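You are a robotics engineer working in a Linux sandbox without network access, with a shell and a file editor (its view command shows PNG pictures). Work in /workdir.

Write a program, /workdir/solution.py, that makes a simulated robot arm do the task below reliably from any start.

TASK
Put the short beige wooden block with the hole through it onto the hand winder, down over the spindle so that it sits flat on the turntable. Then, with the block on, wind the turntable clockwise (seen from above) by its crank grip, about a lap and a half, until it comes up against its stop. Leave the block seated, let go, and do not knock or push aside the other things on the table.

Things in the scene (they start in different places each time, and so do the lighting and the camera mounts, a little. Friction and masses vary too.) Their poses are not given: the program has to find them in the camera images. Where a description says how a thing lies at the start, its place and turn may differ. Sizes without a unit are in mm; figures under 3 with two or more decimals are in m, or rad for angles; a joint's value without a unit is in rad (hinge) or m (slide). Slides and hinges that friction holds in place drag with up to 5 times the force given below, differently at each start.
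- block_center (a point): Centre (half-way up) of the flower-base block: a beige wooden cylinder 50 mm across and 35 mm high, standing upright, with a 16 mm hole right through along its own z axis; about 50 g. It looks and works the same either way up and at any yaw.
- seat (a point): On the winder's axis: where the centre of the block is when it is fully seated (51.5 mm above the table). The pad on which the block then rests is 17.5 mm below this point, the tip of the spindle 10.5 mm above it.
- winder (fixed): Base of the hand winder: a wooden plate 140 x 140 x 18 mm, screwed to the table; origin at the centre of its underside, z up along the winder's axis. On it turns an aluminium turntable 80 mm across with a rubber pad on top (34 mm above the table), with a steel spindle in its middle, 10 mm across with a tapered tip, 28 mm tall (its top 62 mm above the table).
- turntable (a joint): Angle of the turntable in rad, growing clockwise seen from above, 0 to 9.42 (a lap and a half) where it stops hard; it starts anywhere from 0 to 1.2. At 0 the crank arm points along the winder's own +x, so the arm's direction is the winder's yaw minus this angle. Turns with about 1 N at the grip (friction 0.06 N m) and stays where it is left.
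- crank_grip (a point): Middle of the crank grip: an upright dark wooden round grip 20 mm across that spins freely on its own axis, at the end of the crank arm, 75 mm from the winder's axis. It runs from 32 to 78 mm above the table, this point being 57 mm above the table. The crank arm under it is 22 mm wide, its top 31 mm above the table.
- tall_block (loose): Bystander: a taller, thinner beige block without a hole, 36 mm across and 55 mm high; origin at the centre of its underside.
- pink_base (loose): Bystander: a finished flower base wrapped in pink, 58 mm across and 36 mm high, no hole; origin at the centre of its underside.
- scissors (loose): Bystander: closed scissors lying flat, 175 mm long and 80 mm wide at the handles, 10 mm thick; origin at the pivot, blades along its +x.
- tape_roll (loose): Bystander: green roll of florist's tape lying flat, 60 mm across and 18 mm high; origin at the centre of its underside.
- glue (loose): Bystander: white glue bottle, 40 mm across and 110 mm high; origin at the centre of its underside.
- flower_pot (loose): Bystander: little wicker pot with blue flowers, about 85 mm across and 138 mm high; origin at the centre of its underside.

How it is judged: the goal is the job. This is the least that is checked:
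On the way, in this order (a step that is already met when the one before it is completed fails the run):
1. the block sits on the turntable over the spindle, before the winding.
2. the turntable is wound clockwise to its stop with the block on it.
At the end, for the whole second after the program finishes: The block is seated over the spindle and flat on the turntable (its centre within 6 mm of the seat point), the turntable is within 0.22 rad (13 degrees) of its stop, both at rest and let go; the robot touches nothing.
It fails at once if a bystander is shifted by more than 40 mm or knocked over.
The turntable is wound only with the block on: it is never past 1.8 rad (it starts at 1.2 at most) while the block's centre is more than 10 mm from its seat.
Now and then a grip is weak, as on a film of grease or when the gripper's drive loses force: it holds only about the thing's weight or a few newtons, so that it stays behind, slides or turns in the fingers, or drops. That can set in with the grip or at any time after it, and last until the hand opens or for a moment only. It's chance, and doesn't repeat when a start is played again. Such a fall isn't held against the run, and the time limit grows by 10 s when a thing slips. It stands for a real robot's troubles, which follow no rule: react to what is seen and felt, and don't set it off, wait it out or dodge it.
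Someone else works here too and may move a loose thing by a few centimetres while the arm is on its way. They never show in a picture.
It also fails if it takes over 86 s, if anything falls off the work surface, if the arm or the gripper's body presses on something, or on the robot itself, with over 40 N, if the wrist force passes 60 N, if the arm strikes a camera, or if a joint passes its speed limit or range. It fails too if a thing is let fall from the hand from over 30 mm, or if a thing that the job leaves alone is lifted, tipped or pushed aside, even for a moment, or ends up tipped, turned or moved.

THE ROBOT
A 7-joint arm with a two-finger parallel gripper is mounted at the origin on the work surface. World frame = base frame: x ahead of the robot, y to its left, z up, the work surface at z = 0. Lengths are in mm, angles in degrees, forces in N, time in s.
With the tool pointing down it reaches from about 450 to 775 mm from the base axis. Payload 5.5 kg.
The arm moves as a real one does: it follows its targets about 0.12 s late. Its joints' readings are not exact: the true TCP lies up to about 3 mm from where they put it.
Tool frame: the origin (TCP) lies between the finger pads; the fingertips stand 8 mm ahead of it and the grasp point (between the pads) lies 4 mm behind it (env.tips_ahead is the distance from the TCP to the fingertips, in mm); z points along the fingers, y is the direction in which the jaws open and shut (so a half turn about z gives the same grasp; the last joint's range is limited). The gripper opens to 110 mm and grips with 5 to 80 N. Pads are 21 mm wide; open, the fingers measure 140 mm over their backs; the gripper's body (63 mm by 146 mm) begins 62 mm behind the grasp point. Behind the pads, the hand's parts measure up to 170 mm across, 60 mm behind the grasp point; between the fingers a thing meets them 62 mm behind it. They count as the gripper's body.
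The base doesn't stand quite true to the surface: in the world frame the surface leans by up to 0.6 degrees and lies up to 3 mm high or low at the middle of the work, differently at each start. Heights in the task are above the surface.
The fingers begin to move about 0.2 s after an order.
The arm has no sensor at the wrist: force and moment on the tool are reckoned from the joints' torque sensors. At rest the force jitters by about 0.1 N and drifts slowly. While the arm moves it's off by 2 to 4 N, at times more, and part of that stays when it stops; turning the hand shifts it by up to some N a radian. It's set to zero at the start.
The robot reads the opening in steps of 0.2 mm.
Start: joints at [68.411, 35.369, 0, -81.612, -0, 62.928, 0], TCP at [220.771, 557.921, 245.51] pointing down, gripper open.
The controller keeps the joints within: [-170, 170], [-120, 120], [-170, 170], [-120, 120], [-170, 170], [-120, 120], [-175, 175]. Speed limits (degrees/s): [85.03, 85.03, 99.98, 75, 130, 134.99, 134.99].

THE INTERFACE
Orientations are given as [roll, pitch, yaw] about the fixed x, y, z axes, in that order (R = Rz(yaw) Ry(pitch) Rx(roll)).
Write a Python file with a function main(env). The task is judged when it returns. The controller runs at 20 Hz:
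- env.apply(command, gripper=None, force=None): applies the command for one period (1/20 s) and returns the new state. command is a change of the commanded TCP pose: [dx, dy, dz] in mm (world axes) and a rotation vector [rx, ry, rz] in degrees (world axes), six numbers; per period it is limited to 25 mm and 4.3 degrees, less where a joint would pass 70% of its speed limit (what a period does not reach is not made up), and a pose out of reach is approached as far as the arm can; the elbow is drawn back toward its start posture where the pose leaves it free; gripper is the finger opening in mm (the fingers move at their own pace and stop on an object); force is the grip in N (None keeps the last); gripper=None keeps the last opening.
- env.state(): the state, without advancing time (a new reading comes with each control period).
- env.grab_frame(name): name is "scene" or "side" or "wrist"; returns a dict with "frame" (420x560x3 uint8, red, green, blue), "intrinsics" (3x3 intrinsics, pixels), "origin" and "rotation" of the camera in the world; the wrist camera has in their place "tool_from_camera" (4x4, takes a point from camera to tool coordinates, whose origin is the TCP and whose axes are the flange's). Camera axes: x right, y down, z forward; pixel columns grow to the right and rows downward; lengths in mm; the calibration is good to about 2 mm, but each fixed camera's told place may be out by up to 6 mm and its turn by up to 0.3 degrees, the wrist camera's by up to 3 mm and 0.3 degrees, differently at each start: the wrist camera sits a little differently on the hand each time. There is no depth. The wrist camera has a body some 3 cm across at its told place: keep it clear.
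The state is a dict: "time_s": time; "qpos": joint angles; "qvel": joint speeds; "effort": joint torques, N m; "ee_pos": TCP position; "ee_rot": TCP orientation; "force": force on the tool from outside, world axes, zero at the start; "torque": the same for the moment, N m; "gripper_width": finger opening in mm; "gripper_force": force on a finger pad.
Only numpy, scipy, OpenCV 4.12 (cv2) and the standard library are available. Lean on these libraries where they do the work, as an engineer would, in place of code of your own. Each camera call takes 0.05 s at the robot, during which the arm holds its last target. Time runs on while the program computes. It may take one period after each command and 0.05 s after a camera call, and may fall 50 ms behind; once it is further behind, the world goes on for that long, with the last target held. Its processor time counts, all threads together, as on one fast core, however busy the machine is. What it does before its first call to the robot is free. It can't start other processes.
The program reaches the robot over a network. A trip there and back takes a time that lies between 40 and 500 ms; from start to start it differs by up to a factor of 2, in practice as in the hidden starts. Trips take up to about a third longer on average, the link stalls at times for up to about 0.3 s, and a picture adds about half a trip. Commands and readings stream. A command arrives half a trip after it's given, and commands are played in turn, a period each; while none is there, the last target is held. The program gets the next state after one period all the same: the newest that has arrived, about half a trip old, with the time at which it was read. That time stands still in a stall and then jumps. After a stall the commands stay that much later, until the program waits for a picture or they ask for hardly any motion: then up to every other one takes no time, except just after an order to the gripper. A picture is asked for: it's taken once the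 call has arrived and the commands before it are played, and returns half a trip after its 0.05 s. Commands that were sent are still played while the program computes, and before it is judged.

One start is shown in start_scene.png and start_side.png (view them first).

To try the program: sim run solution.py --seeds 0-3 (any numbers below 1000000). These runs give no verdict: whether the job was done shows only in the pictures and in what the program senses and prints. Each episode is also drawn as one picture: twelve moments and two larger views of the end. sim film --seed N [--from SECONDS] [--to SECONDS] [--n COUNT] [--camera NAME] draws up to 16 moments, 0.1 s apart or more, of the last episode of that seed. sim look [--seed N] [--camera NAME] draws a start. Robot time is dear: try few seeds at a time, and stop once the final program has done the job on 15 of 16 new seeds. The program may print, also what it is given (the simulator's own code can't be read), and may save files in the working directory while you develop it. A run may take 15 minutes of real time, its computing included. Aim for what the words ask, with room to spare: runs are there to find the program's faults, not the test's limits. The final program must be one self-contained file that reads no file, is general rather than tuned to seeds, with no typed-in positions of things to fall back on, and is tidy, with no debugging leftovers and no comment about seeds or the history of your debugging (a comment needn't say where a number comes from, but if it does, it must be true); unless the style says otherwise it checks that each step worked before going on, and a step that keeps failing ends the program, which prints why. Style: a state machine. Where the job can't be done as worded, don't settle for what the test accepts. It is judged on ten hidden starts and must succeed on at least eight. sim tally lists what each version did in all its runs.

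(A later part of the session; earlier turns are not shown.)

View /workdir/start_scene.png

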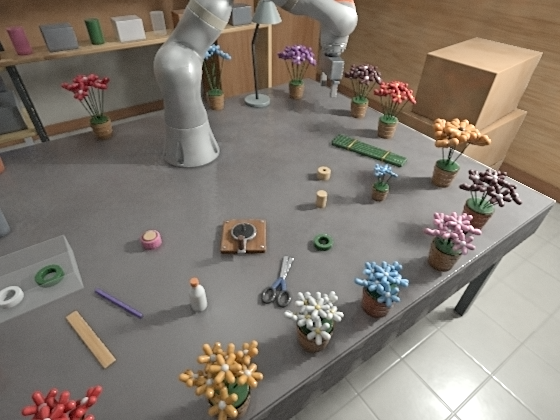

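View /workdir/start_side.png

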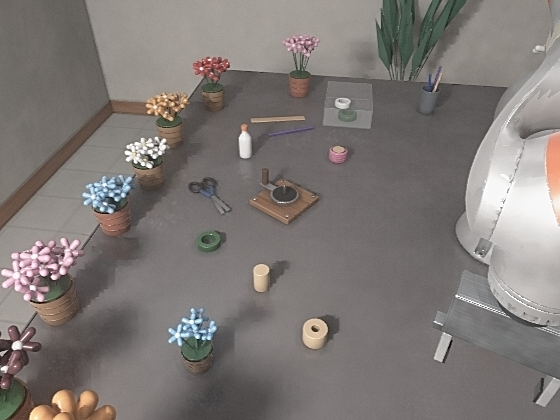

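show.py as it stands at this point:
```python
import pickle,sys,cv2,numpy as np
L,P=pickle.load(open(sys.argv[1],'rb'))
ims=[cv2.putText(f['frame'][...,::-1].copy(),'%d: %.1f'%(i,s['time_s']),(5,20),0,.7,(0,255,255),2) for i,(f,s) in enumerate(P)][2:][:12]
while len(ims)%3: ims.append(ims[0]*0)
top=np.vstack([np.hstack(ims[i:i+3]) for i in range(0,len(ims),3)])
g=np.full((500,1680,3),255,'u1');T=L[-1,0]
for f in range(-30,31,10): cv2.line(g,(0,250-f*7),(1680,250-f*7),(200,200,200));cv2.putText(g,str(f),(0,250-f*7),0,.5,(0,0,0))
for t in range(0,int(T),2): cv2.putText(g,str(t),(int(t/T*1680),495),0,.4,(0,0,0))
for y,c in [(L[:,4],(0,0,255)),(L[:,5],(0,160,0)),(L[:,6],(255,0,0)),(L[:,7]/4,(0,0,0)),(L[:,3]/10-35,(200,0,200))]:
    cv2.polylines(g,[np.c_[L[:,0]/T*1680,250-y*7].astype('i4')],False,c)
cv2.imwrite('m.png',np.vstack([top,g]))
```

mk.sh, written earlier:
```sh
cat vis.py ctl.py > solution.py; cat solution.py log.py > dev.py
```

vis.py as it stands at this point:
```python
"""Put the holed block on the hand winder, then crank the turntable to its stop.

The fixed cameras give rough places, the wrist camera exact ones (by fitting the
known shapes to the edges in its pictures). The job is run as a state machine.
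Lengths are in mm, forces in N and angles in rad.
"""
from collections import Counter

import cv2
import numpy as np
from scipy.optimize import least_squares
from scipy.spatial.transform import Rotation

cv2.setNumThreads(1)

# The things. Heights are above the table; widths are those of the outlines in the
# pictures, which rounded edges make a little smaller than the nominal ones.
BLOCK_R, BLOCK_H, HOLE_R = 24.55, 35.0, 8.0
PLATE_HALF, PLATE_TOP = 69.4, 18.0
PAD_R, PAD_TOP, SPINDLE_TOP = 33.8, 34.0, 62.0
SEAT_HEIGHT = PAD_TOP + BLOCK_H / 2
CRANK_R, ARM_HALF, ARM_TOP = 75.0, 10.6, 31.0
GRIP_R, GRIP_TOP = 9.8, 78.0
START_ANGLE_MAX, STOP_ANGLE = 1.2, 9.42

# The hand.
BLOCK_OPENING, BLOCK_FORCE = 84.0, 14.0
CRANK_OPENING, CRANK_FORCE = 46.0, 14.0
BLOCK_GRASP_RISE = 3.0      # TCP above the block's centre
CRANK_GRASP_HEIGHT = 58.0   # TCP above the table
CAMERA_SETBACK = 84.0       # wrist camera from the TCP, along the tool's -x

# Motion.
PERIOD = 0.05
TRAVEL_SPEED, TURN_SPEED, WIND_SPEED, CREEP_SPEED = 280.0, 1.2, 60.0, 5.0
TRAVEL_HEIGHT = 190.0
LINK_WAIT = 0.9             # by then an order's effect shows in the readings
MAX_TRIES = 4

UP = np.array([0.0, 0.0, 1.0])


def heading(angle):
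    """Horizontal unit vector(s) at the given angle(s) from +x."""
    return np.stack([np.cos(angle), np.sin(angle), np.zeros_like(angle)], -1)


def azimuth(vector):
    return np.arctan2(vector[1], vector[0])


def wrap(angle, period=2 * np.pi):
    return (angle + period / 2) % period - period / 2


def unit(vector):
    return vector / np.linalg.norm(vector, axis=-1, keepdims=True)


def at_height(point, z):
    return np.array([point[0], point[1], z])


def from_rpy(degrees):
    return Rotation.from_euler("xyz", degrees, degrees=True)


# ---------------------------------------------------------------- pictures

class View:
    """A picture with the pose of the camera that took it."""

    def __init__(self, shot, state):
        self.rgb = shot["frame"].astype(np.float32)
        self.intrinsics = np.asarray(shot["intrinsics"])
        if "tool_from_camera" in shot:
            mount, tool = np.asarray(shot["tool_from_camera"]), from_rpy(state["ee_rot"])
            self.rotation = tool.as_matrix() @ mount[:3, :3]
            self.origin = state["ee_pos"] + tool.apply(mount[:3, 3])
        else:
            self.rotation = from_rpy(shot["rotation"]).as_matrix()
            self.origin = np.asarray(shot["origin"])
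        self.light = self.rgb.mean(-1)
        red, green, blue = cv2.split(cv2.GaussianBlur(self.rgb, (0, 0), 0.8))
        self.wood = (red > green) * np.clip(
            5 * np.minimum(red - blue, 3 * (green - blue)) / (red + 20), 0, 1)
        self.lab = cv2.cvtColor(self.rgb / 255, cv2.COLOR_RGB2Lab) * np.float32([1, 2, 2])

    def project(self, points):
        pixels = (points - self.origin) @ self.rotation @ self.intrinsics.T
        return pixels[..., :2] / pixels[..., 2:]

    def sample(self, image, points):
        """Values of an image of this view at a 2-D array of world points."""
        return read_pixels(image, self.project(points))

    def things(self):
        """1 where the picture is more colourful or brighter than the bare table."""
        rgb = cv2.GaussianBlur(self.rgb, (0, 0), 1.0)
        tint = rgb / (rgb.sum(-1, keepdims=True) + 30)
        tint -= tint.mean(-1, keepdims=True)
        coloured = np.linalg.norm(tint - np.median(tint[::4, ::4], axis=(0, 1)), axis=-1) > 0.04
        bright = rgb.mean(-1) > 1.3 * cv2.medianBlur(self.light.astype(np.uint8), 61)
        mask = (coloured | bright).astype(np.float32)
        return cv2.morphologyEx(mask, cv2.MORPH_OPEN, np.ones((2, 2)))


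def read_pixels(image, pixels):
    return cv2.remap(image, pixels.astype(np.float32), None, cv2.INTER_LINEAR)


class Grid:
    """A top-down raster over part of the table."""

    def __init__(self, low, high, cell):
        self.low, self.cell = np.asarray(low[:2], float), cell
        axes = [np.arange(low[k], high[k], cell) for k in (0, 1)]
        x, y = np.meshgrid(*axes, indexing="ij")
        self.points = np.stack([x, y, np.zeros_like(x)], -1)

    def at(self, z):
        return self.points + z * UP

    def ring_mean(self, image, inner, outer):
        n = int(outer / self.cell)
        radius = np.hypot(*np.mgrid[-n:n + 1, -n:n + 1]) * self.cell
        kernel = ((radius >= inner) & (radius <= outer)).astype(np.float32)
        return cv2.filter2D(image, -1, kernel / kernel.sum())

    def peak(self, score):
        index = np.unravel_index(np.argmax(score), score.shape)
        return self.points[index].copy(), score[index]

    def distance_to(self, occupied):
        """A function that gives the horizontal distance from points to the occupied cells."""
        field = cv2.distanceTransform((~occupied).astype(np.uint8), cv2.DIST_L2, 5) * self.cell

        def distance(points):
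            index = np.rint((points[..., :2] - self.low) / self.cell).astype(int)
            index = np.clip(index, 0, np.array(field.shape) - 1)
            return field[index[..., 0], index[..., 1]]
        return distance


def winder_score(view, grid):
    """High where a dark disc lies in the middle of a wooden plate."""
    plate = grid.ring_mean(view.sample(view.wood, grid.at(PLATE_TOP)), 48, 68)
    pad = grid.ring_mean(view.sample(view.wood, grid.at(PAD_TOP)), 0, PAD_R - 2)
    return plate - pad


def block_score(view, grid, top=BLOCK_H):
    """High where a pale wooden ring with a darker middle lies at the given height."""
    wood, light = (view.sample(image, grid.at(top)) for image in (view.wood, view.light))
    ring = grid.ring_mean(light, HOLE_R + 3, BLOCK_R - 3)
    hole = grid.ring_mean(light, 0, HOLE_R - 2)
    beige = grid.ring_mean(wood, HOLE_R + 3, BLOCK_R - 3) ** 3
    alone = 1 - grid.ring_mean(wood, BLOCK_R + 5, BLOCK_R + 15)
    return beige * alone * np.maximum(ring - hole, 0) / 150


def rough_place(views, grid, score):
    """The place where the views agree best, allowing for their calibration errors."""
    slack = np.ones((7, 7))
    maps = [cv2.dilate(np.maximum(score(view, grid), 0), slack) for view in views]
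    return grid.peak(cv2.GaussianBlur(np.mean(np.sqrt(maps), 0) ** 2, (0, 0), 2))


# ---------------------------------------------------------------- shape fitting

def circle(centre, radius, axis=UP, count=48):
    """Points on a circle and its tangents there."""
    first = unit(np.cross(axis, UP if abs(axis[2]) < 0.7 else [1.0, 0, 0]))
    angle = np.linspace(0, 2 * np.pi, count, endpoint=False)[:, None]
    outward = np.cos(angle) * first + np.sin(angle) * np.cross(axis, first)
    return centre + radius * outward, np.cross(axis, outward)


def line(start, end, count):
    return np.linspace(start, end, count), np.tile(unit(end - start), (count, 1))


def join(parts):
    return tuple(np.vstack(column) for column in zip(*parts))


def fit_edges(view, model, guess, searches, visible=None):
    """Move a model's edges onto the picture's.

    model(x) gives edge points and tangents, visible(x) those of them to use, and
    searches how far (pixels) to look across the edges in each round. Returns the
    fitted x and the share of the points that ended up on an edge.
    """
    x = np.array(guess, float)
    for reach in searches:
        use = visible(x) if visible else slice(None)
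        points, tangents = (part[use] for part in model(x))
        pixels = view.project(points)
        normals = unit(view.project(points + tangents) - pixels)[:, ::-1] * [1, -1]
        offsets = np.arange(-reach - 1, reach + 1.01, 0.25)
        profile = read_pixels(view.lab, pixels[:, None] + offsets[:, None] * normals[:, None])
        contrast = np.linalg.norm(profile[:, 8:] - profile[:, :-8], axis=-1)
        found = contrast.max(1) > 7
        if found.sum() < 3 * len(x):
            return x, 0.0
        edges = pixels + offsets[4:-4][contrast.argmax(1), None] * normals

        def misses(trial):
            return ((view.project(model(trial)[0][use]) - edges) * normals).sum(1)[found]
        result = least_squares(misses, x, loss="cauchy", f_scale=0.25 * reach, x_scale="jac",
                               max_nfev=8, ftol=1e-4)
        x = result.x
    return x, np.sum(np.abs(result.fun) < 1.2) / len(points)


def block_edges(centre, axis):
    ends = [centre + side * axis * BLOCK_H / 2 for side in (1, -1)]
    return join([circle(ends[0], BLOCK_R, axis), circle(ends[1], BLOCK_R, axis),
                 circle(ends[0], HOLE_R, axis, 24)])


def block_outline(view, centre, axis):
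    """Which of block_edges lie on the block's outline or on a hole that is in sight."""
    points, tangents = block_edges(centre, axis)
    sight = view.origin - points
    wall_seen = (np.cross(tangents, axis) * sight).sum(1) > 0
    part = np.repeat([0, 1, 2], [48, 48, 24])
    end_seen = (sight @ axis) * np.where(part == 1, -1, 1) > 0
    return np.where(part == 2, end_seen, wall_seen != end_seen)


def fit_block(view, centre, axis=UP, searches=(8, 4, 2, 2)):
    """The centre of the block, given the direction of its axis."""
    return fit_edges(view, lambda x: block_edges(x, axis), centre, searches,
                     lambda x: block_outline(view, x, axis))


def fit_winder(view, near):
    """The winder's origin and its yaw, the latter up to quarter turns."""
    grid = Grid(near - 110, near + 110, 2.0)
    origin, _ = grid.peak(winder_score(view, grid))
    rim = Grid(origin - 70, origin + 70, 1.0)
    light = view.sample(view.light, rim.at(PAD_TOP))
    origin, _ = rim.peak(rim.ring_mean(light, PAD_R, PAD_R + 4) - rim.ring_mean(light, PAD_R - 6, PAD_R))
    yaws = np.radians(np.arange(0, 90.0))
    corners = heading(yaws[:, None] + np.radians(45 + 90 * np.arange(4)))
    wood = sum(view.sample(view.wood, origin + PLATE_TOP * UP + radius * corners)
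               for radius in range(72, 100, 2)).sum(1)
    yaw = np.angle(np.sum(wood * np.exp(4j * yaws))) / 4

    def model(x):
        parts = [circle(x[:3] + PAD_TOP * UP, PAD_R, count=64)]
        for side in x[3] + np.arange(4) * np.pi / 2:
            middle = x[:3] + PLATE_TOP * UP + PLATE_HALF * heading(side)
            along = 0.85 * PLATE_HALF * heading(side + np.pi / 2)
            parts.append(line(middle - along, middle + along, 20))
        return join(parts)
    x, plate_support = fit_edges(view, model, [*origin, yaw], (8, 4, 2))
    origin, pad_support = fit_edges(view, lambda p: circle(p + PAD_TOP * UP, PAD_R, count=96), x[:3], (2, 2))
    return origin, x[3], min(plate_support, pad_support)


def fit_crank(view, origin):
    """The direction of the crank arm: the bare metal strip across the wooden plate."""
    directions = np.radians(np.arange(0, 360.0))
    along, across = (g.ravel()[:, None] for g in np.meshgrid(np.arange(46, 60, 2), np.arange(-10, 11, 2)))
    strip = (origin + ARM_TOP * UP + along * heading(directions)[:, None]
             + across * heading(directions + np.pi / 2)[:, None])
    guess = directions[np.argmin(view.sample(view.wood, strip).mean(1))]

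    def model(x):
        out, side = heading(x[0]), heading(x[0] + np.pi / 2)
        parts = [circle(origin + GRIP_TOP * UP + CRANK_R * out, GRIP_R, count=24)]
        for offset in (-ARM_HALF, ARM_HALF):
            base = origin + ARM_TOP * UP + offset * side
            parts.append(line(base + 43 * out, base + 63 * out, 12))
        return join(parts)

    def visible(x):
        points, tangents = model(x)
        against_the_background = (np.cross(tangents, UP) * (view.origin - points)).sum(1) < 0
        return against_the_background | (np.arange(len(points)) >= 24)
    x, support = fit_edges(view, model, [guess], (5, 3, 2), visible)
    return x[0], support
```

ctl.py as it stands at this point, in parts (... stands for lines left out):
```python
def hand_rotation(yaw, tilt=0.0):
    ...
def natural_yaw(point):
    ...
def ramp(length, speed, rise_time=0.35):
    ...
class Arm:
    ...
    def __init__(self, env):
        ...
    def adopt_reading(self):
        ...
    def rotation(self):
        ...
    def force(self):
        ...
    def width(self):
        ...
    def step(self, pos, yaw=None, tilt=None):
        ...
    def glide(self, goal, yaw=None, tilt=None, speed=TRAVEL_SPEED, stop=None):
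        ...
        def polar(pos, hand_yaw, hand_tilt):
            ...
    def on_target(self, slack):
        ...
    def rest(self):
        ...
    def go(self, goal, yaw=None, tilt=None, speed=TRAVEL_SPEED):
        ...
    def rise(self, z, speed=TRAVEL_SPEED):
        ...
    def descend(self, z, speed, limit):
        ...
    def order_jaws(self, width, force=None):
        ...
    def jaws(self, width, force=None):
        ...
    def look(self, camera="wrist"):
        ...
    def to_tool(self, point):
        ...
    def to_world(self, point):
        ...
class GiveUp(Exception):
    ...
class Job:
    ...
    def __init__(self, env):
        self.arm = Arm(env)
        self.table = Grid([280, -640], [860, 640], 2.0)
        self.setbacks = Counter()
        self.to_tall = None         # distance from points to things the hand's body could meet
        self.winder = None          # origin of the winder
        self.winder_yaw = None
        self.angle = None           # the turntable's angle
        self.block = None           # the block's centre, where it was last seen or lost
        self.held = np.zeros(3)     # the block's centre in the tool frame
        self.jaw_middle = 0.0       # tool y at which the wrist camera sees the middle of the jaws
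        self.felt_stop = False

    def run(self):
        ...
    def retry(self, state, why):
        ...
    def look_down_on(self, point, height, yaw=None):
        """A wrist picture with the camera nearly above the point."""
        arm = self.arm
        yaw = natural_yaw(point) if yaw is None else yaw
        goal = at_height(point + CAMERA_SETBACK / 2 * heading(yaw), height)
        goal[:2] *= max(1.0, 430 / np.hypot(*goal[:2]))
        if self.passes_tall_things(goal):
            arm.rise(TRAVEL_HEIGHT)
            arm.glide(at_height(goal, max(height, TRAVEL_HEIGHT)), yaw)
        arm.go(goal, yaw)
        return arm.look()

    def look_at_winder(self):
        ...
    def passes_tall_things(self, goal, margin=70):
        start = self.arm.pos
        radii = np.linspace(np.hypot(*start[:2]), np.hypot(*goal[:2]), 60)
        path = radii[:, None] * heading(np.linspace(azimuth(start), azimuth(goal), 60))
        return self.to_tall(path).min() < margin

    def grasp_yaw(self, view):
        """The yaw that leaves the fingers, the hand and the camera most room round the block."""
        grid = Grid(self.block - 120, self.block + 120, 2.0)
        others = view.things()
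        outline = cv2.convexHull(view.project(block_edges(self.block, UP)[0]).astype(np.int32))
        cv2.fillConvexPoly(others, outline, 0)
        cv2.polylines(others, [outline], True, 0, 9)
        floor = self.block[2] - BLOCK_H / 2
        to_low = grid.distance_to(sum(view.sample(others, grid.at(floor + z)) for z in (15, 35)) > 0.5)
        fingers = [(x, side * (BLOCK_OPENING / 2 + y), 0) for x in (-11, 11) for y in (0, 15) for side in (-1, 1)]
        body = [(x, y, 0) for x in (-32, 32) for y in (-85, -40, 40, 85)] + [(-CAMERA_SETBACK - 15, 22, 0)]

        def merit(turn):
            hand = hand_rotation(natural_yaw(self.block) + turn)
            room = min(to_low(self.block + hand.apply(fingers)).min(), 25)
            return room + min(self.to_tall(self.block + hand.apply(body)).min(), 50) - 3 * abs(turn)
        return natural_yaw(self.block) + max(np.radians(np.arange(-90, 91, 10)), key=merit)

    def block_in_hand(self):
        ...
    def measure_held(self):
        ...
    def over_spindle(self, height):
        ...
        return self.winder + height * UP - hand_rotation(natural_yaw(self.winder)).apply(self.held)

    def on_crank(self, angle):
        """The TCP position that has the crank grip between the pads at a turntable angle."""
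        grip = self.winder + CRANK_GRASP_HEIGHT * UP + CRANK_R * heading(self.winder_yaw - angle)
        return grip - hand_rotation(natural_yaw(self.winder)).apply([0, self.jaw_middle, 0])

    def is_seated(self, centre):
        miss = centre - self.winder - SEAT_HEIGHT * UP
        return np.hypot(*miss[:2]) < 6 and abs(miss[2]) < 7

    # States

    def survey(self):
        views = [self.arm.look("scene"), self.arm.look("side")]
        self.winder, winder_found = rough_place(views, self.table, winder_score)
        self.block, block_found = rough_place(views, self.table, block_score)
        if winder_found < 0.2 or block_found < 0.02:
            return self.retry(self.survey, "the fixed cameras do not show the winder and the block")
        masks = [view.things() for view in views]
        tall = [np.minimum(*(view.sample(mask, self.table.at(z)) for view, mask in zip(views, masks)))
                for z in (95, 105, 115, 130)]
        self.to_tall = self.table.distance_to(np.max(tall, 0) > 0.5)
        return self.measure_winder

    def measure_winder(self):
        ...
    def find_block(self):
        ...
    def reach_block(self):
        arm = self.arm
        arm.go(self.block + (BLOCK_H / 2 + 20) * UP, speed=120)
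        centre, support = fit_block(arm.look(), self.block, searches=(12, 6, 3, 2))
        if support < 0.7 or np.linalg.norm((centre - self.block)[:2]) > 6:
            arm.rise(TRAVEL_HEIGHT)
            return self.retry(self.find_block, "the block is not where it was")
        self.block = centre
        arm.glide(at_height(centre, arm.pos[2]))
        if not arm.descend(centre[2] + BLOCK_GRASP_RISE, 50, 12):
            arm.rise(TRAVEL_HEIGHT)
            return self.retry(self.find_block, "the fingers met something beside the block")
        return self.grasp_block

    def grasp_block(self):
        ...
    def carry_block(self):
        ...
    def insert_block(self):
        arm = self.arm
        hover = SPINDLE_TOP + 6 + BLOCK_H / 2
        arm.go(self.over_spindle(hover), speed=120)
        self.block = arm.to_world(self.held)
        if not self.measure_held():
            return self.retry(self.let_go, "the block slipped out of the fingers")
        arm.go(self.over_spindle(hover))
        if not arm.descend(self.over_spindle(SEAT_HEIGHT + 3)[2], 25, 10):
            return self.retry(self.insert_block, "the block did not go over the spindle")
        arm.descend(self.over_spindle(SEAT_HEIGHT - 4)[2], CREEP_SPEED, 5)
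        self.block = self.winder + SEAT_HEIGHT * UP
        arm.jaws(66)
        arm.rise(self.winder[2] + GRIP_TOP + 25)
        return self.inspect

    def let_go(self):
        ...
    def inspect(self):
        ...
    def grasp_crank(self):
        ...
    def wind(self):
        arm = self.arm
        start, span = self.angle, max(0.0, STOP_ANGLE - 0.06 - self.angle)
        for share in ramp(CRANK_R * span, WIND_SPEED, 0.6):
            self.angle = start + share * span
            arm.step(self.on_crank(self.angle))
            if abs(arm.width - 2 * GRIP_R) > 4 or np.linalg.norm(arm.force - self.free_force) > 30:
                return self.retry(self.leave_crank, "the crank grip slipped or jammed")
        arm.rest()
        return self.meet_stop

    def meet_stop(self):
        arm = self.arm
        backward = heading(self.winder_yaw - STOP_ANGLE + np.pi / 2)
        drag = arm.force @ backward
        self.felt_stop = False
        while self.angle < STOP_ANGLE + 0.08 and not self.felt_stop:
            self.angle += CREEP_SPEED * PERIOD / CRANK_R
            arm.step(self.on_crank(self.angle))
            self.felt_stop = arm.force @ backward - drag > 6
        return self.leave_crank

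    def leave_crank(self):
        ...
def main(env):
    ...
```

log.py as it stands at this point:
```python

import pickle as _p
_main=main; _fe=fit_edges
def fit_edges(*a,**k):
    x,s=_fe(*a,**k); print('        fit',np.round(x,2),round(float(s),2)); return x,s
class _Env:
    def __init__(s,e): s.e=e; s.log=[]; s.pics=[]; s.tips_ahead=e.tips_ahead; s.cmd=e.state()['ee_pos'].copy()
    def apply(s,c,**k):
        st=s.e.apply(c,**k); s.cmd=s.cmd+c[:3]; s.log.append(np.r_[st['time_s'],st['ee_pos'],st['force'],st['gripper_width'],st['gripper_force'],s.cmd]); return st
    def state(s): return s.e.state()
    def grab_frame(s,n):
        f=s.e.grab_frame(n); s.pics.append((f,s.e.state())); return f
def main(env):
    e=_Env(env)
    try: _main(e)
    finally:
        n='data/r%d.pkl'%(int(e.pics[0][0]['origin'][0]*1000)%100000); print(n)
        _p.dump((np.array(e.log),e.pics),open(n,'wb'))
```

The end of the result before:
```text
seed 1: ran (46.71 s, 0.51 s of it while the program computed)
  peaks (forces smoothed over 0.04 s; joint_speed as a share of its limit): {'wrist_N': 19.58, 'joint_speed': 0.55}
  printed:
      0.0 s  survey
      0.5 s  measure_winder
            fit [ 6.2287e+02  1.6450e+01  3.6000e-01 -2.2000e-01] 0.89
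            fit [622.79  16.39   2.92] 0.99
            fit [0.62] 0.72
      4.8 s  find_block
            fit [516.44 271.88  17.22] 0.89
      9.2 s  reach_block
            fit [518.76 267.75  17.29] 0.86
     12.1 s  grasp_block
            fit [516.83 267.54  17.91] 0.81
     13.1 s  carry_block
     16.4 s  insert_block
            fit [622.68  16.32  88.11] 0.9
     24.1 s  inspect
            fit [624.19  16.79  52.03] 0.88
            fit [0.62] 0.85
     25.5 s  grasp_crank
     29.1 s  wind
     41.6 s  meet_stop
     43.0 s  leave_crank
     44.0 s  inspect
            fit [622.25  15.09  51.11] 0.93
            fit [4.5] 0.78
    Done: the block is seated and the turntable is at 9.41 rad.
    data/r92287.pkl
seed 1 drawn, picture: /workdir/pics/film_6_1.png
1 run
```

```bash
cd /workdir; python3 show.py data/r92287.pkl
```

View /workdir/m.png

View /workdir/pics/film_6_1.png

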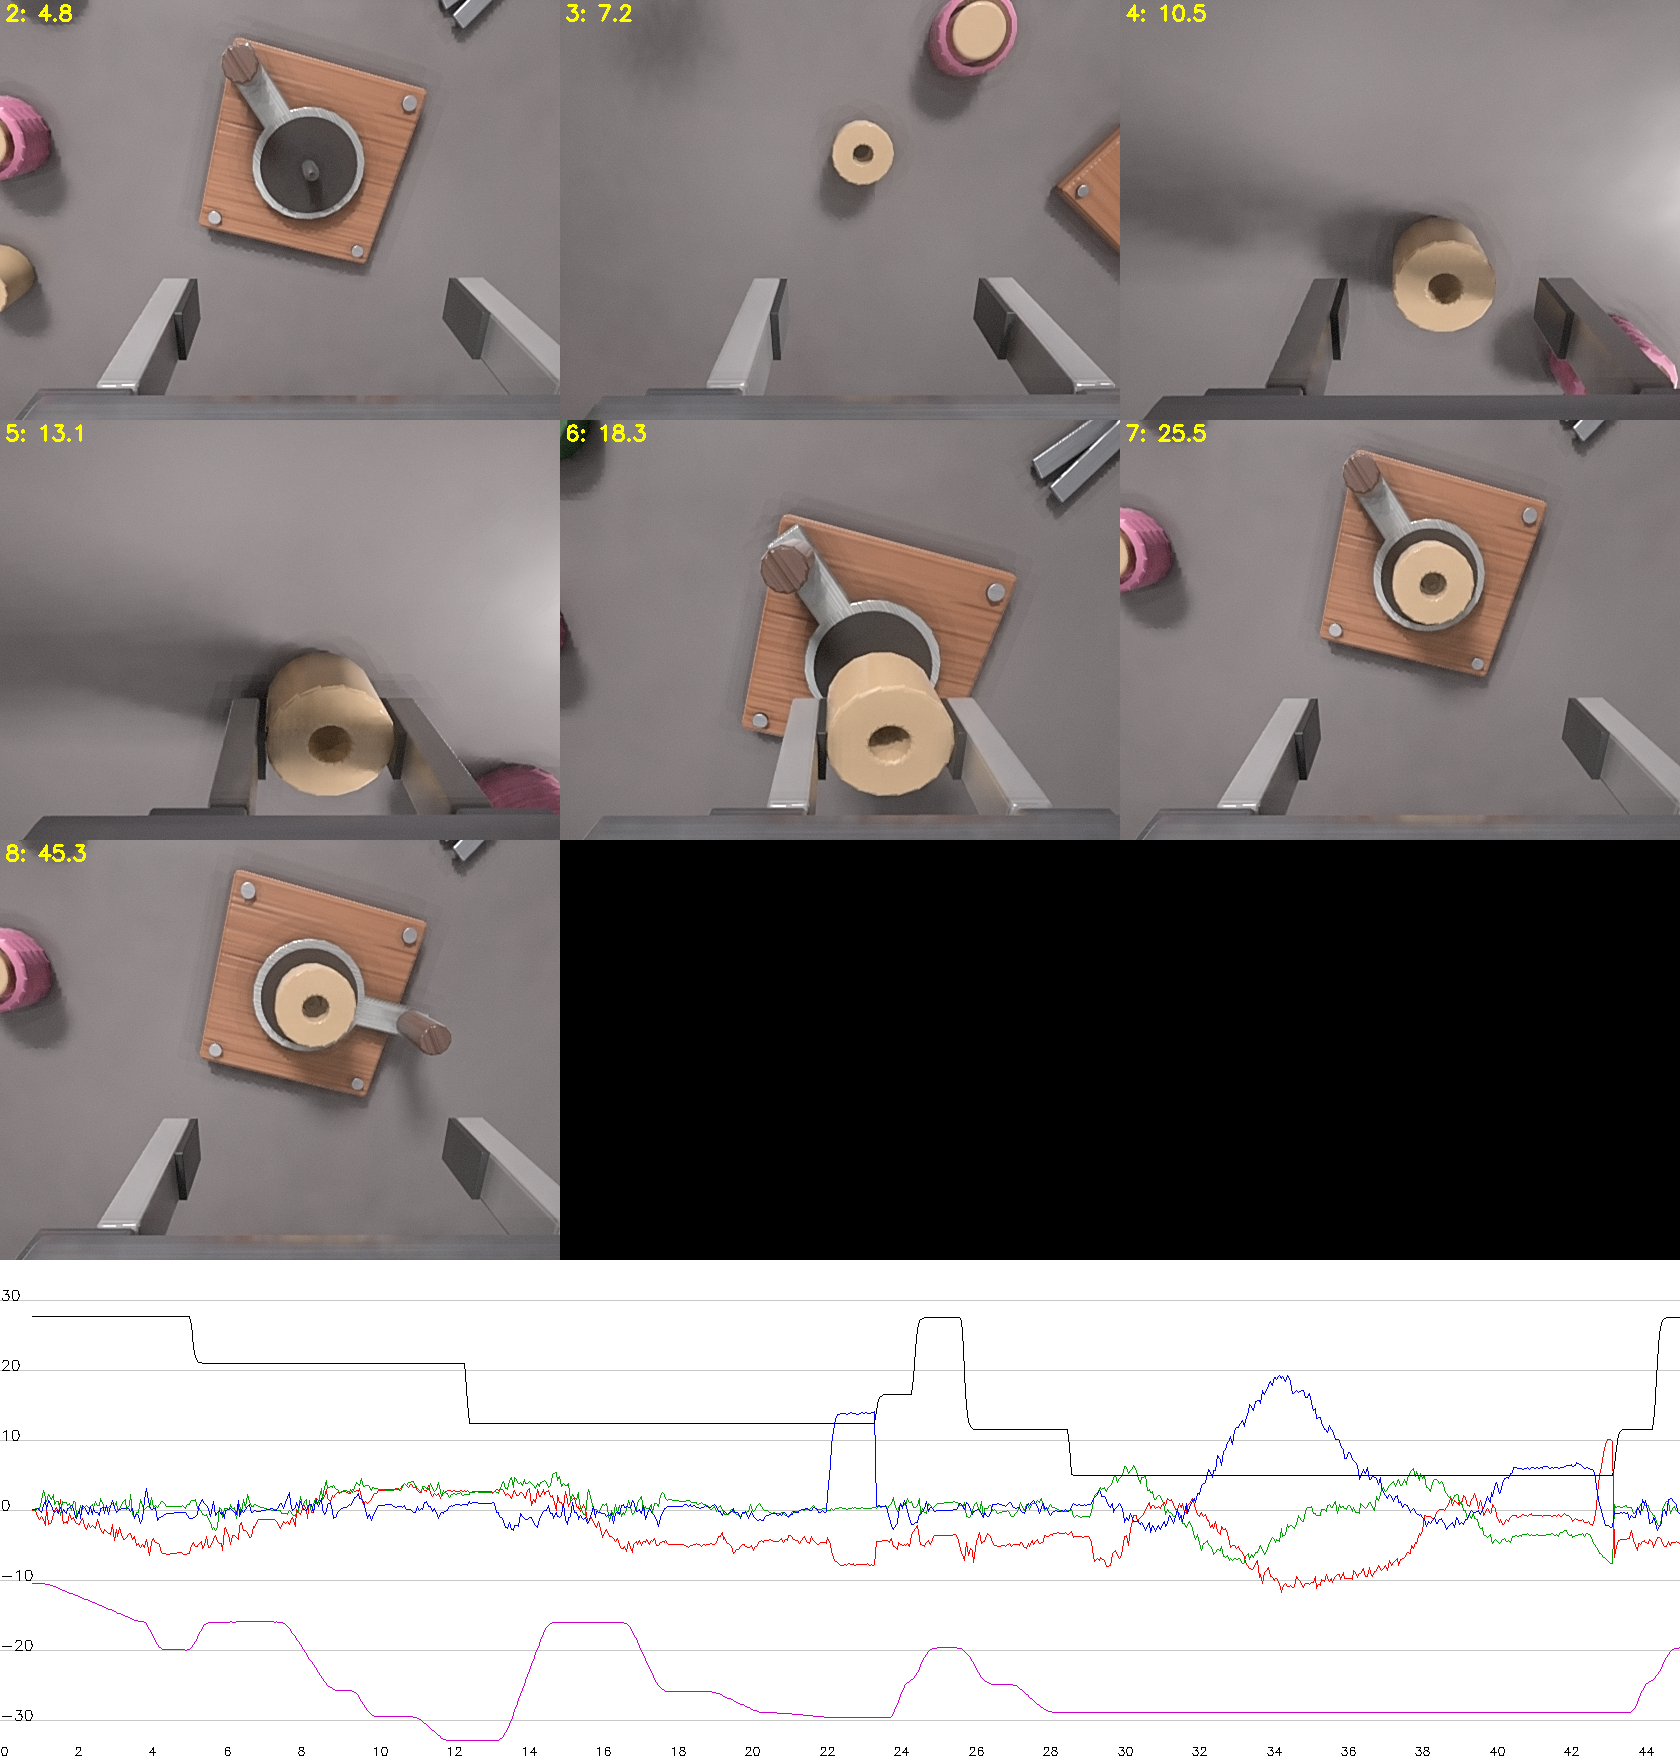

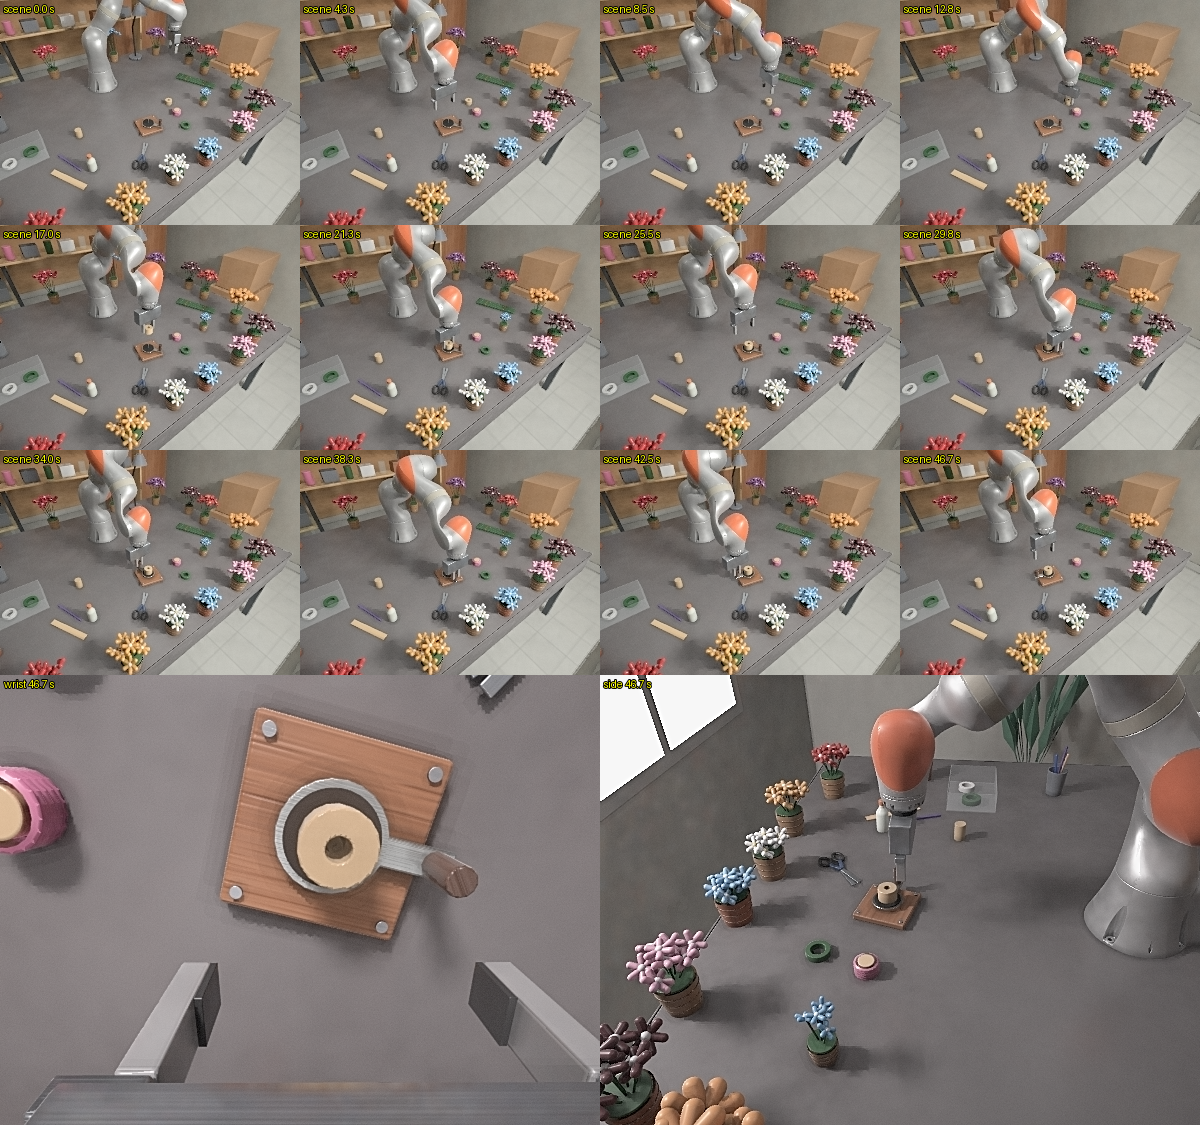

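```bash
cd /workdir; cat > t5.py <<'E'
import pickle,glob
from vis import *
np.set_printoptions(precision=2,suppress=True,linewidth=150)
L,P=pickle.load(open('data/r92287.pkl','rb'))
print(L[(L[:,0]>21.8)&(L[:,0]<22.7)]); print(L[(L[:,0]>42.3)&(L[:,0]<43.2)])
g=Grid([280,-640],[860,640],2.)
rows=[]
for f in sorted(glob.glob('data/h*.pkl'))+['data/probe0.pkl']:
    d=pickle.load(open(f,'rb')); V=[View(*d[k]) for k in ('scene','side')]
    M=[v.things() for v in V]
    t=np.max([np.minimum(*(v.sample(m,g.at(z)) for v,m in zip(V,M))) for z in (95,105,115,130)],0)>.5
    im=V[1].sample(V[1].rgb,g.at(20))[...,::-1].copy();im[t]=(0,0,255);rows.append(im)
rows.append(rows[0]*0)
cv2.imwrite('m.png',np.vstack([np.hstack(rows[i:i+2]) for i in (0,2,4)]).astype('u1'))
E
python3 t5.py
```

View /workdir/m.png

```text
[[ 21.84 622.51  14.55  55.6   -4.34   0.69   0.35  49.37  14.   622.54  14.54  54.34]
 [ 21.89 622.52  14.56  55.35  -4.58   0.27   0.22  49.37  14.   622.54  14.54  54.09]
 [ 21.94 622.51  14.55  55.1   -4.89  -0.04   0.11  49.37  14.   622.54  14.54  53.84]
 [ 21.99 622.51  14.54  54.85  -4.95   0.03  -0.34  49.37  14.   622.54  14.54  53.63]
 [ 22.04 622.52  14.54  54.61  -4.68   0.14  -0.32  49.37  14.   622.54  14.54  53.45]
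 [ 22.09 622.52  14.55  54.36  -4.64   0.26  -0.06  49.37  14.   622.54  14.54  53.31]
 [ 22.14 622.52  14.54  54.1   -4.69   0.28  -0.37  49.37  14.   622.54  14.54  53.2 ]
 [ 22.19 622.51  14.54  53.86  -4.77   0.24  -0.23  49.37  14.   622.54  14.54  53.13]
 [ 22.23 622.54  14.54  53.7   -3.96  -0.14   2.09  49.37  14.   622.54  14.54  53.09]
 [ 22.29 622.62  14.54  53.6   -4.97  -0.09   6.32  49.37  14.   622.54  14.54  53.09]
 [ 22.34 622.65  14.54  53.54  -5.95   0.2    9.33  49.37  14.   622.54  14.54  53.09]
 [ 22.38 622.67  14.54  53.51  -6.77  -0.09  11.31  49.37  14.   622.54  14.54  53.09]
 [ 22.44 622.67  14.55  53.49  -7.3    0.17  12.94  49.37  14.   622.54  14.54  53.09]
 [ 22.49 622.68  14.55  53.48  -7.57   0.23  13.6   49.37  14.   622.54  14.54  53.09]
 [ 22.53 622.67  14.56  53.47  -7.76   0.31  13.64  49.37  14.   622.54  14.54  53.09]
 [ 22.57 622.69  14.55  53.48  -7.88   0.4   13.72  49.37  14.   622.54  14.54  53.09]
 [ 22.64 622.69  14.55  53.48  -7.86   0.21  13.81  49.37  14.   622.54  14.54  53.09]
 [ 22.68 622.69  14.55  53.49  -7.75   0.19  13.82  49.37  14.   622.54  14.54  53.09]]
[[ 42.35 609.3  -59.61  61.26  -1.31  -3.62   6.72  19.6   14.   607.42 -58.91  60.92]
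 [ 42.42 608.97 -59.55  61.25  -1.5   -3.46   6.46  19.6   14.   607.17 -58.86  60.92]
 [ 42.47 608.72 -59.5   61.25  -1.48  -3.44   6.33  19.6   14.   606.93 -58.81  60.92]
 [ 42.51 608.52 -59.47  61.25  -1.35  -3.29   6.22  19.6   14.   606.68 -58.75  60.92]
 [ 42.56 608.27 -59.42  61.25  -1.72  -3.71   5.93  19.6   14.   606.44 -58.7   60.92]
 [ 42.62 607.98 -59.36  61.25  -1.85  -3.32   6.05  19.6   14.   606.2  -58.64  60.92]
 [ 42.67 607.74 -59.3   61.26  -1.68  -3.46   5.89  19.6   14.   605.95 -58.59  60.92]
 [ 42.71 607.53 -59.27  61.24  -2.01  -3.71   5.77  19.6   14.   605.71 -58.53  60.92]
 [ 42.76 607.29 -59.21  61.26  -2.21  -4.3    5.75  19.6   14.   605.47 -58.47  60.92]
 [ 42.82 607.01 -59.15  61.26  -1.34  -4.91   5.33  19.6   14.   605.22 -58.42  60.92]
 [ 42.87 606.91 -59.13  61.29   0.36  -5.32   3.36  19.6   14.   604.98 -58.36  60.92]
 [ 42.91 606.82 -59.11  61.3    2.38  -5.55   2.39  19.6   14.   604.74 -58.3   60.92]
 [ 42.97 606.7  -59.09  61.33   4.95  -6.17   0.79  19.6   14.   604.49 -58.24  60.92]
 [ 43.01 606.61 -59.06  61.34   6.28  -6.29  -0.    19.6   14.   604.49 -58.24  60.92]
 [ 43.06 606.51 -59.04  61.36   8.13  -6.81  -1.21  19.6   14.   604.49 -58.24  60.92]
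 [ 43.11 606.41 -59.01  61.39   9.39  -6.98  -2.28  19.6   14.   604.49 -58.24  60.92]
 [ 43.17 606.21 -58.99  61.4   10.14  -7.28  -2.18  19.6   14.   604.49 -58.24  60.92]]
```

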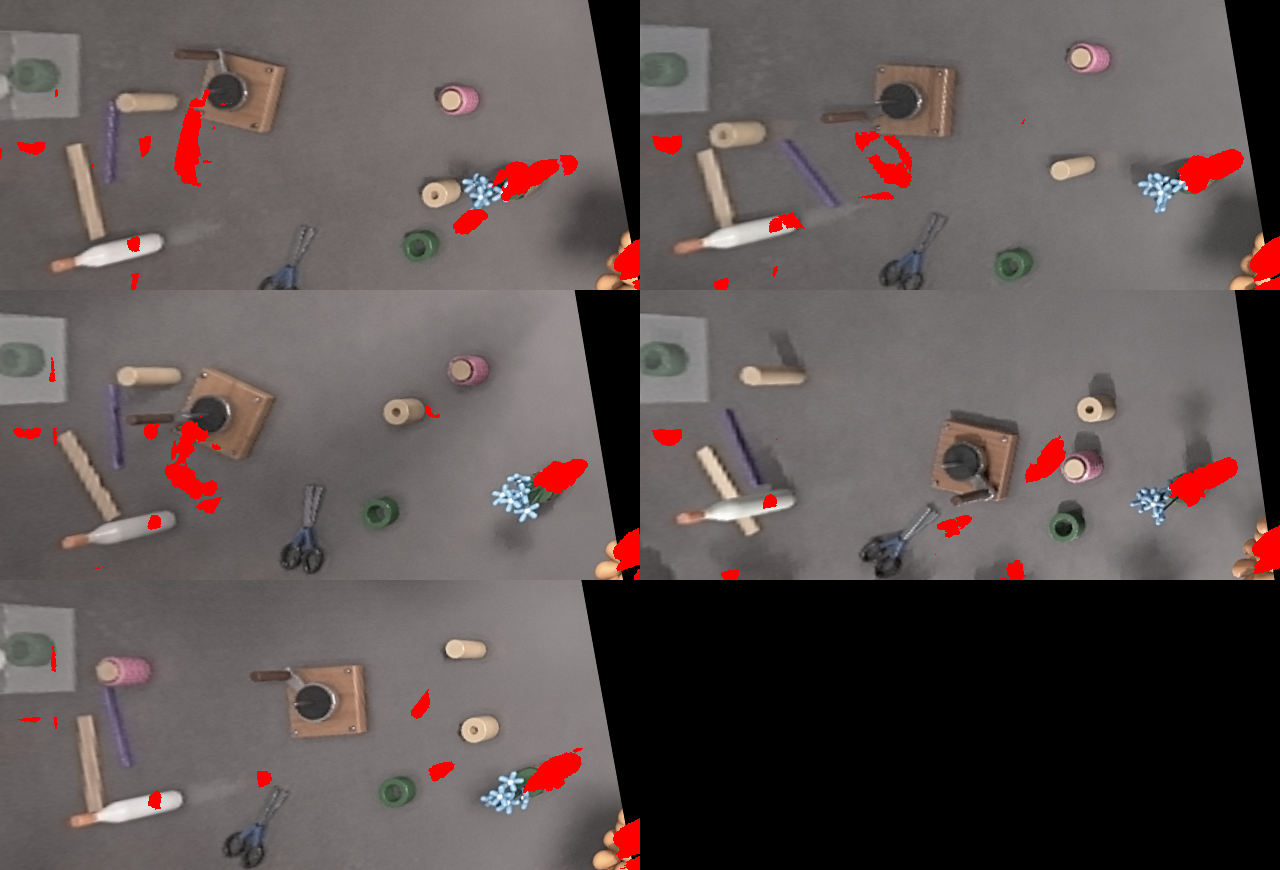

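```bash
cd /workdir; python3 - <<'E'
s=open('vis.py').read()
a=s.index('    def things(self):'); b=s.index('def read_pixels')
s=s[:a]+'''    def tint(self):
        """How each pixel's colour differs from the bare table's, whatever its brightness."""
        rgb = cv2.GaussianBlur(self.rgb, (0, 0), 1.0)
        tint = (rgb - rgb.mean(-1, keepdims=True)) / (rgb.sum(-1, keepdims=True) + 30)
        return tint - np.median(tint[::4, ::4], axis=(0, 1))

    def things(self):
        """1 where the picture is more colourful or brighter than the bare table."""
        coloured = np.linalg.norm(self.tint(), axis=-1) > 0.035
        bright = self.light > 1.3 * cv2.medianBlur(self.light.astype(np.uint8), 61)
        return cv2.morphologyEx((coloured | bright).astype(np.float32), cv2.MORPH_OPEN, np.ones((3, 3)))


'''+s[b:]
s=s.replace('''def winder_score(''','''class TallThings:
    """Where the glue's cap and the flowers may be: the things that reach above the crank.

    Starts from the points that show the same colour in both fixed cameras; wrist
    pictures then rule out those through which they see the bare table.
    """

    def __init__(self, views, grid):
        tints = [view.tint() for view in views]
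        layers = []
        for z in (98, 106, 118, 130):
            first, second = (view.sample(tint, grid.at(z)) for view, tint in zip(views, tints))
            sizes = np.linalg.norm([first, second], axis=-1)
            alike = (first * second).sum(-1) > 0.8 * sizes.prod(0)
            layers.append(grid.at(z)[alike & (sizes.min(0) > 0.02)])
        self.points = np.vstack(layers)

    def rule_out(self, view):
        bare = 1 - cv2.dilate(view.things(), np.ones((15, 15)))
        bare[round(FINGER_ROWS_FROM * len(bare)):] = 0
        if len(self.points):
            column, row = np.rint(view.project(self.points)).astype(int).T
            seen = (column >= 0) & (column < bare.shape[1]) & (row >= 0) & (row < bare.shape[0])
            seen[seen] = bare[row[seen], column[seen]] > 0
            self.points = self.points[~seen]

    def room(self, points):
        """The least horizontal distance between the points and a tall thing."""
        return cdist(points[:, :2], self.points[:, :2]).min(initial=np.inf)


def winder_score(''',1)
a=s.index('    def distance_to('); b=s.index('class TallThings')
s=s[:a].rstrip()+'\n\n\n'+s[b:]
s=s.replace('from scipy.spatial.transform','from scipy.spatial.distance import cdist\nfrom scipy.spatial.transform')
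s=s.replace('''tool's -x
''','''tool's -x
FINGER_ROWS_FROM = 0.64     # share of a wrist picture's height from which the fingers hide things
''')
s=s.replace('84.0, 14.0','84.0, 11.0').replace('60.0, 5.0','60.0, 4.0')
open('vis.py','w').write(s)
s=open('ctl.py').read()
s=s.replace('''        self.to_tall = None         # distance from points to things the hand's body could meet
''','''        self.tall = None            # the things that the hand could meet on its way
''')
s=s.replace('self.to_tall(path).min() < margin','self.tall.room(path) < margin')
s=s.replace('''        arm.go(goal, yaw)
        return arm.look()''','''        arm.go(goal, yaw)
        view = arm.look()
        self.tall.rule_out(view)
        return view''')
s=s.replace('''        to_low = grid.distance_to(sum(view.sample(others, grid.at(floor + z)) for z in (15, 35)) > 0.5)
''','''        low = grid.points[sum(view.sample(others, grid.at(floor + z)) for z in (15, 35)) > 0.5]
''')
s=s.replace('''            room = min(to_low(self.block + hand.apply(fingers)).min(), 25)
            return room + min(self.to_tall(self.block + hand.apply(body)).min(), 50) - 3 * abs(turn)''','''            finger_room = cdist((self.block + hand.apply(fingers))[:, :2], low[:, :2]).min(initial=20)
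            return finger_room + min(self.tall.room(self.block + hand.apply(body)), 45) - 4 * abs(turn)''')
a=s.index('        masks = [view.things()'); b=s.index('        return self.measure_winder\n\n')
s=s[:a]+'        self.tall = TallThings(views, self.table)\n'+s[b:]
s=s.replace('[:2]) > 6:\n            arm.rise','[:2]) > 10:\n            arm.rise')
s=s.replace('SEAT_HEIGHT + 3)','SEAT_HEIGHT + 2)').replace('SEAT_HEIGHT - 4)','SEAT_HEIGHT - 2)')
s=s.replace('''            self.angle = start + share * span
            arm.step(self.on_crank(self.angle))
            if abs(arm.width - 2 * GRIP_R) > 4 or np.linalg.norm(arm.force - self.free_force) > 30:
''','''            self.turn_crank(start + share * span)
            if abs(arm.width - 2 * GRIP_R) > 4 or np.linalg.norm(arm.force - self.free_force) > 30:
''')
s=s.replace('''            self.angle += CREEP_SPEED * PERIOD / CRANK_R
            arm.step(self.on_crank(self.angle))
''','''            self.turn_crank(self.angle + CREEP_SPEED * PERIOD / CRANK_R)
''')
s=s.replace('''    def is_seated(''','''    def turn_crank(self, angle):
        """One period of winding. The hand gives way up and down, as the table may lean."""
        arm, goal = self.arm, self.on_crank(angle)
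        relieved = goal[2] + VERTICAL_GIVE * (arm.force - self.free_force)[2]
        arm.step(at_height(goal, arm.pos[2] + (relieved - arm.pos[2]) * PERIOD / GIVE_TIME))
        self.angle = angle

    def is_seated(''')
s=s.replace('''        self.felt_stop = False

    def run''','''        self.free_force = None      # the force reading before the fingers closed on the crank
        self.felt_stop = False

    def run''')
open('ctl.py','w').write(s)
s=open('vis.py').read()
s=s.replace('MAX_TRIES = 4','VERTICAL_GIVE, GIVE_TIME = 0.07, 1.0    # mm per N and s, while winding\nMAX_TRIES = 4')
open('vis.py','w').write(s)
E
cat > t5.py <<'E'
import pickle,glob
from vis import *
g=Grid([280,-640],[860,640],2.)
rows=[]
for f in sorted(glob.glob('data/h*.pkl'))+['data/probe0.pkl']:
    d=pickle.load(open(f,'rb')); V=[View(*d[k]) for k in ('scene','side')]
    T=TallThings(V,g)
    im=V[1].sample(V[1].rgb,g.at(20))[...,::-1].copy()
    i=((T.points[:,:2]-g.low)/2).astype(int);im[i[:,0],i[:,1]]=(0,255,255)
    for k in ('b1','w1'):
        if k in d:T.rule_out(View(*d[k]))
    i=((T.points[:,:2]-g.low)/2).astype(int);im[i[:,0],i[:,1]]=(0,0,255);rows.append(im)
rows.append(rows[0]*0)
cv2.imwrite('m.png',np.vstack([np.hstack(rows[i:i+2]) for i in (0,2,4)]).astype('u1'))
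E
python3 t5.py; sed -i 's/^import pickle as _p/import pickle as _p\nnp.set_printoptions(suppress=True)/' log.py; sh mk.sh;  sim run dev.py --seeds 2-5
```

View /workdir/m.png

```text
seed 2: ran (47.92 s, 0.71 s of it while the program computed)
  peaks (forces smoothed over 0.04 s; joint_speed as a share of its limit): {'wrist_N': 23.95, 'joint_speed': 0.35}; upsets: ['block was moved 19 mm at 7.7 s']
  printed:
      0.0 s  survey
      0.5 s  measure_winder
            fit [ 451.38 -188.84   -1.4    -0.25] 0.81
            fit [ 451.36 -188.93   -0.93] 0.98
            fit [3.44] 0.78
      5.2 s  find_block
            fit [672.9  223.17  18.43] 0.92
      9.5 s  reach_block
            fit [671.89 223.02  16.93] 0.92
     12.3 s  grasp_block
            fit [672.24 222.48  17.72] 0.72
     13.2 s  carry_block
     17.0 s  insert_block
            fit [ 451.71 -189.01   85.16] 0.82
     23.9 s  inspect
            fit [ 452.29 -189.37   49.74] 0.92
            fit [3.44] 0.73
     26.2 s  grasp_crank
     29.4 s  wind
     41.7 s  meet_stop
     43.0 s  leave_crank
     44.0 s  inspect
            fit [ 450.67 -189.08   51.69] 0.78
            fit [1.31] 0.76
    Done: the block is seated and the turntable is at 9.43 rad.
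    data/r793.pkl
seed 3: ran (45.64 s, 0.68 s of it while the program computed)
  peaks (forces smoothed over 0.04 s; joint_speed as a share of its limit): {'wrist_N': 19.95, 'joint_speed': 0.46}; upsets: ['block was moved 25 mm at 6.2 s']
  printed:
      0.0 s  survey
      0.4 s  measure_winder
            fit [ 482.46 -107.33   -1.62   -0.06] 0.79
            fit [ 482.44 -107.47   -1.14] 1.0
            fit [5.1] 0.76
      4.8 s  find_block
            fit [ 535.91 -424.84   13.86] 0.93
      8.9 s  reach_block
            fit [ 535.14 -426.44   14.42] 0.96
     11.7 s  grasp_block
            fit [ 534.83 -426.83   14.33] 0.83
     12.6 s  carry_block
     15.9 s  insert_block
            fit [ 482.66 -107.51   84.62] 0.83
     22.2 s  inspect
            fit [ 483.52 -107.06   50.37] 0.86
            fit [5.1] 0.65
     24.4 s  grasp_crank
     27.7 s  wind
     39.7 s  meet_stop
     41.0 s  leave_crank
     42.0 s  inspect
            fit [ 481.92 -108.51   51.17] 0.79
            fit [3.07] 0.81
    Done: the block is seated and the turntable is at 9.43 rad.
    data/r93289.pkl
seed 4: ran (45.8 s, 0.7 s of it while the program computed)
  peaks (forces smoothed over 0.04 s; joint_speed as a share of its limit): {'wrist_N': 16.15, 'joint_speed': 0.37}
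  printed:
      0.0 s  survey
      0.4 s  measure_winder
            fit [ 543.85 -137.5     1.31   -0.06] 0.97
            fit [ 543.95 -137.71    3.03] 0.99
            fit [3.96] 0.47
      5.2 s  find_block
            fit [510.51 170.51  16.86] 0.89
      8.8 s  reach_block
            fit [509.8  170.05  17.21] 0.85
     11.5 s  grasp_block
            fit [509.95 169.68  17.61] 0.64
     12.3 s  carry_block
     15.4 s  insert_block
            fit [ 543.71 -137.49   88.45] 0.72
     21.6 s  inspect
            fit [ 545.2  -137.32   53.58] 0.89
            fit [3.96] 0.46
     23.7 s  grasp_crank
     26.8 s  wind
     39.4 s  meet_stop
     41.0 s  leave_crank
     42.0 s  inspect
            fit [ 543.   -137.72   52.75] 0.74
            fit [1.51] 0.78
    Done: the block is seated and the turntable is at 9.43 rad.
    data/r3860.pkl
seed 5: ran (44.16 s, 0.68 s of it while the program computed)
  peaks (forces smoothed over 0.04 s; joint_speed as a share of its limit): {'wrist_N': 17.91, 'joint_speed': 0.43}
  printed:
      0.0 s  survey
      0.5 s  measure_winder
            fit [639.92 -10.06  -3.33  -0.64] 0.77
            fit [639.57 -10.59  -0.54] 0.99
            fit [5.12] 0.81
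      4.7 s  find_block
            fit [677.14 236.19  17.24] 0.9
      8.1 s  reach_block
            fit [675.99 235.79  16.15] 0.99
     10.9 s  grasp_block
            fit [676.25 234.82  16.48] 0.94
     11.7 s  carry_block
     14.5 s  insert_block
            fit [639.4  -10.52  84.59] 0.83
     20.8 s  inspect
            fit [641.31 -10.36  49.89] 0.9
            fit [5.13] 0.83
     22.9 s  grasp_crank
     26.2 s  wind
     38.3 s  meet_stop
     39.7 s  leave_crank
     40.6 s  inspect
            fit [638.53 -11.56  50.51] 0.93
            fit [2.49] 0.81
    Done: the block is seated and the turntable is at 9.43 rad.
    data/r89410.pkl
seed 2 drawn, picture: /workdir/pics/film_10_2.png
seed 3 drawn, picture: /workdir/pics/film_10_3.png
seed 4 drawn, picture: /workdir/pics/film_10_4.png
seed 5 drawn, picture: /workdir/pics/film_10_5.png
4 run
```

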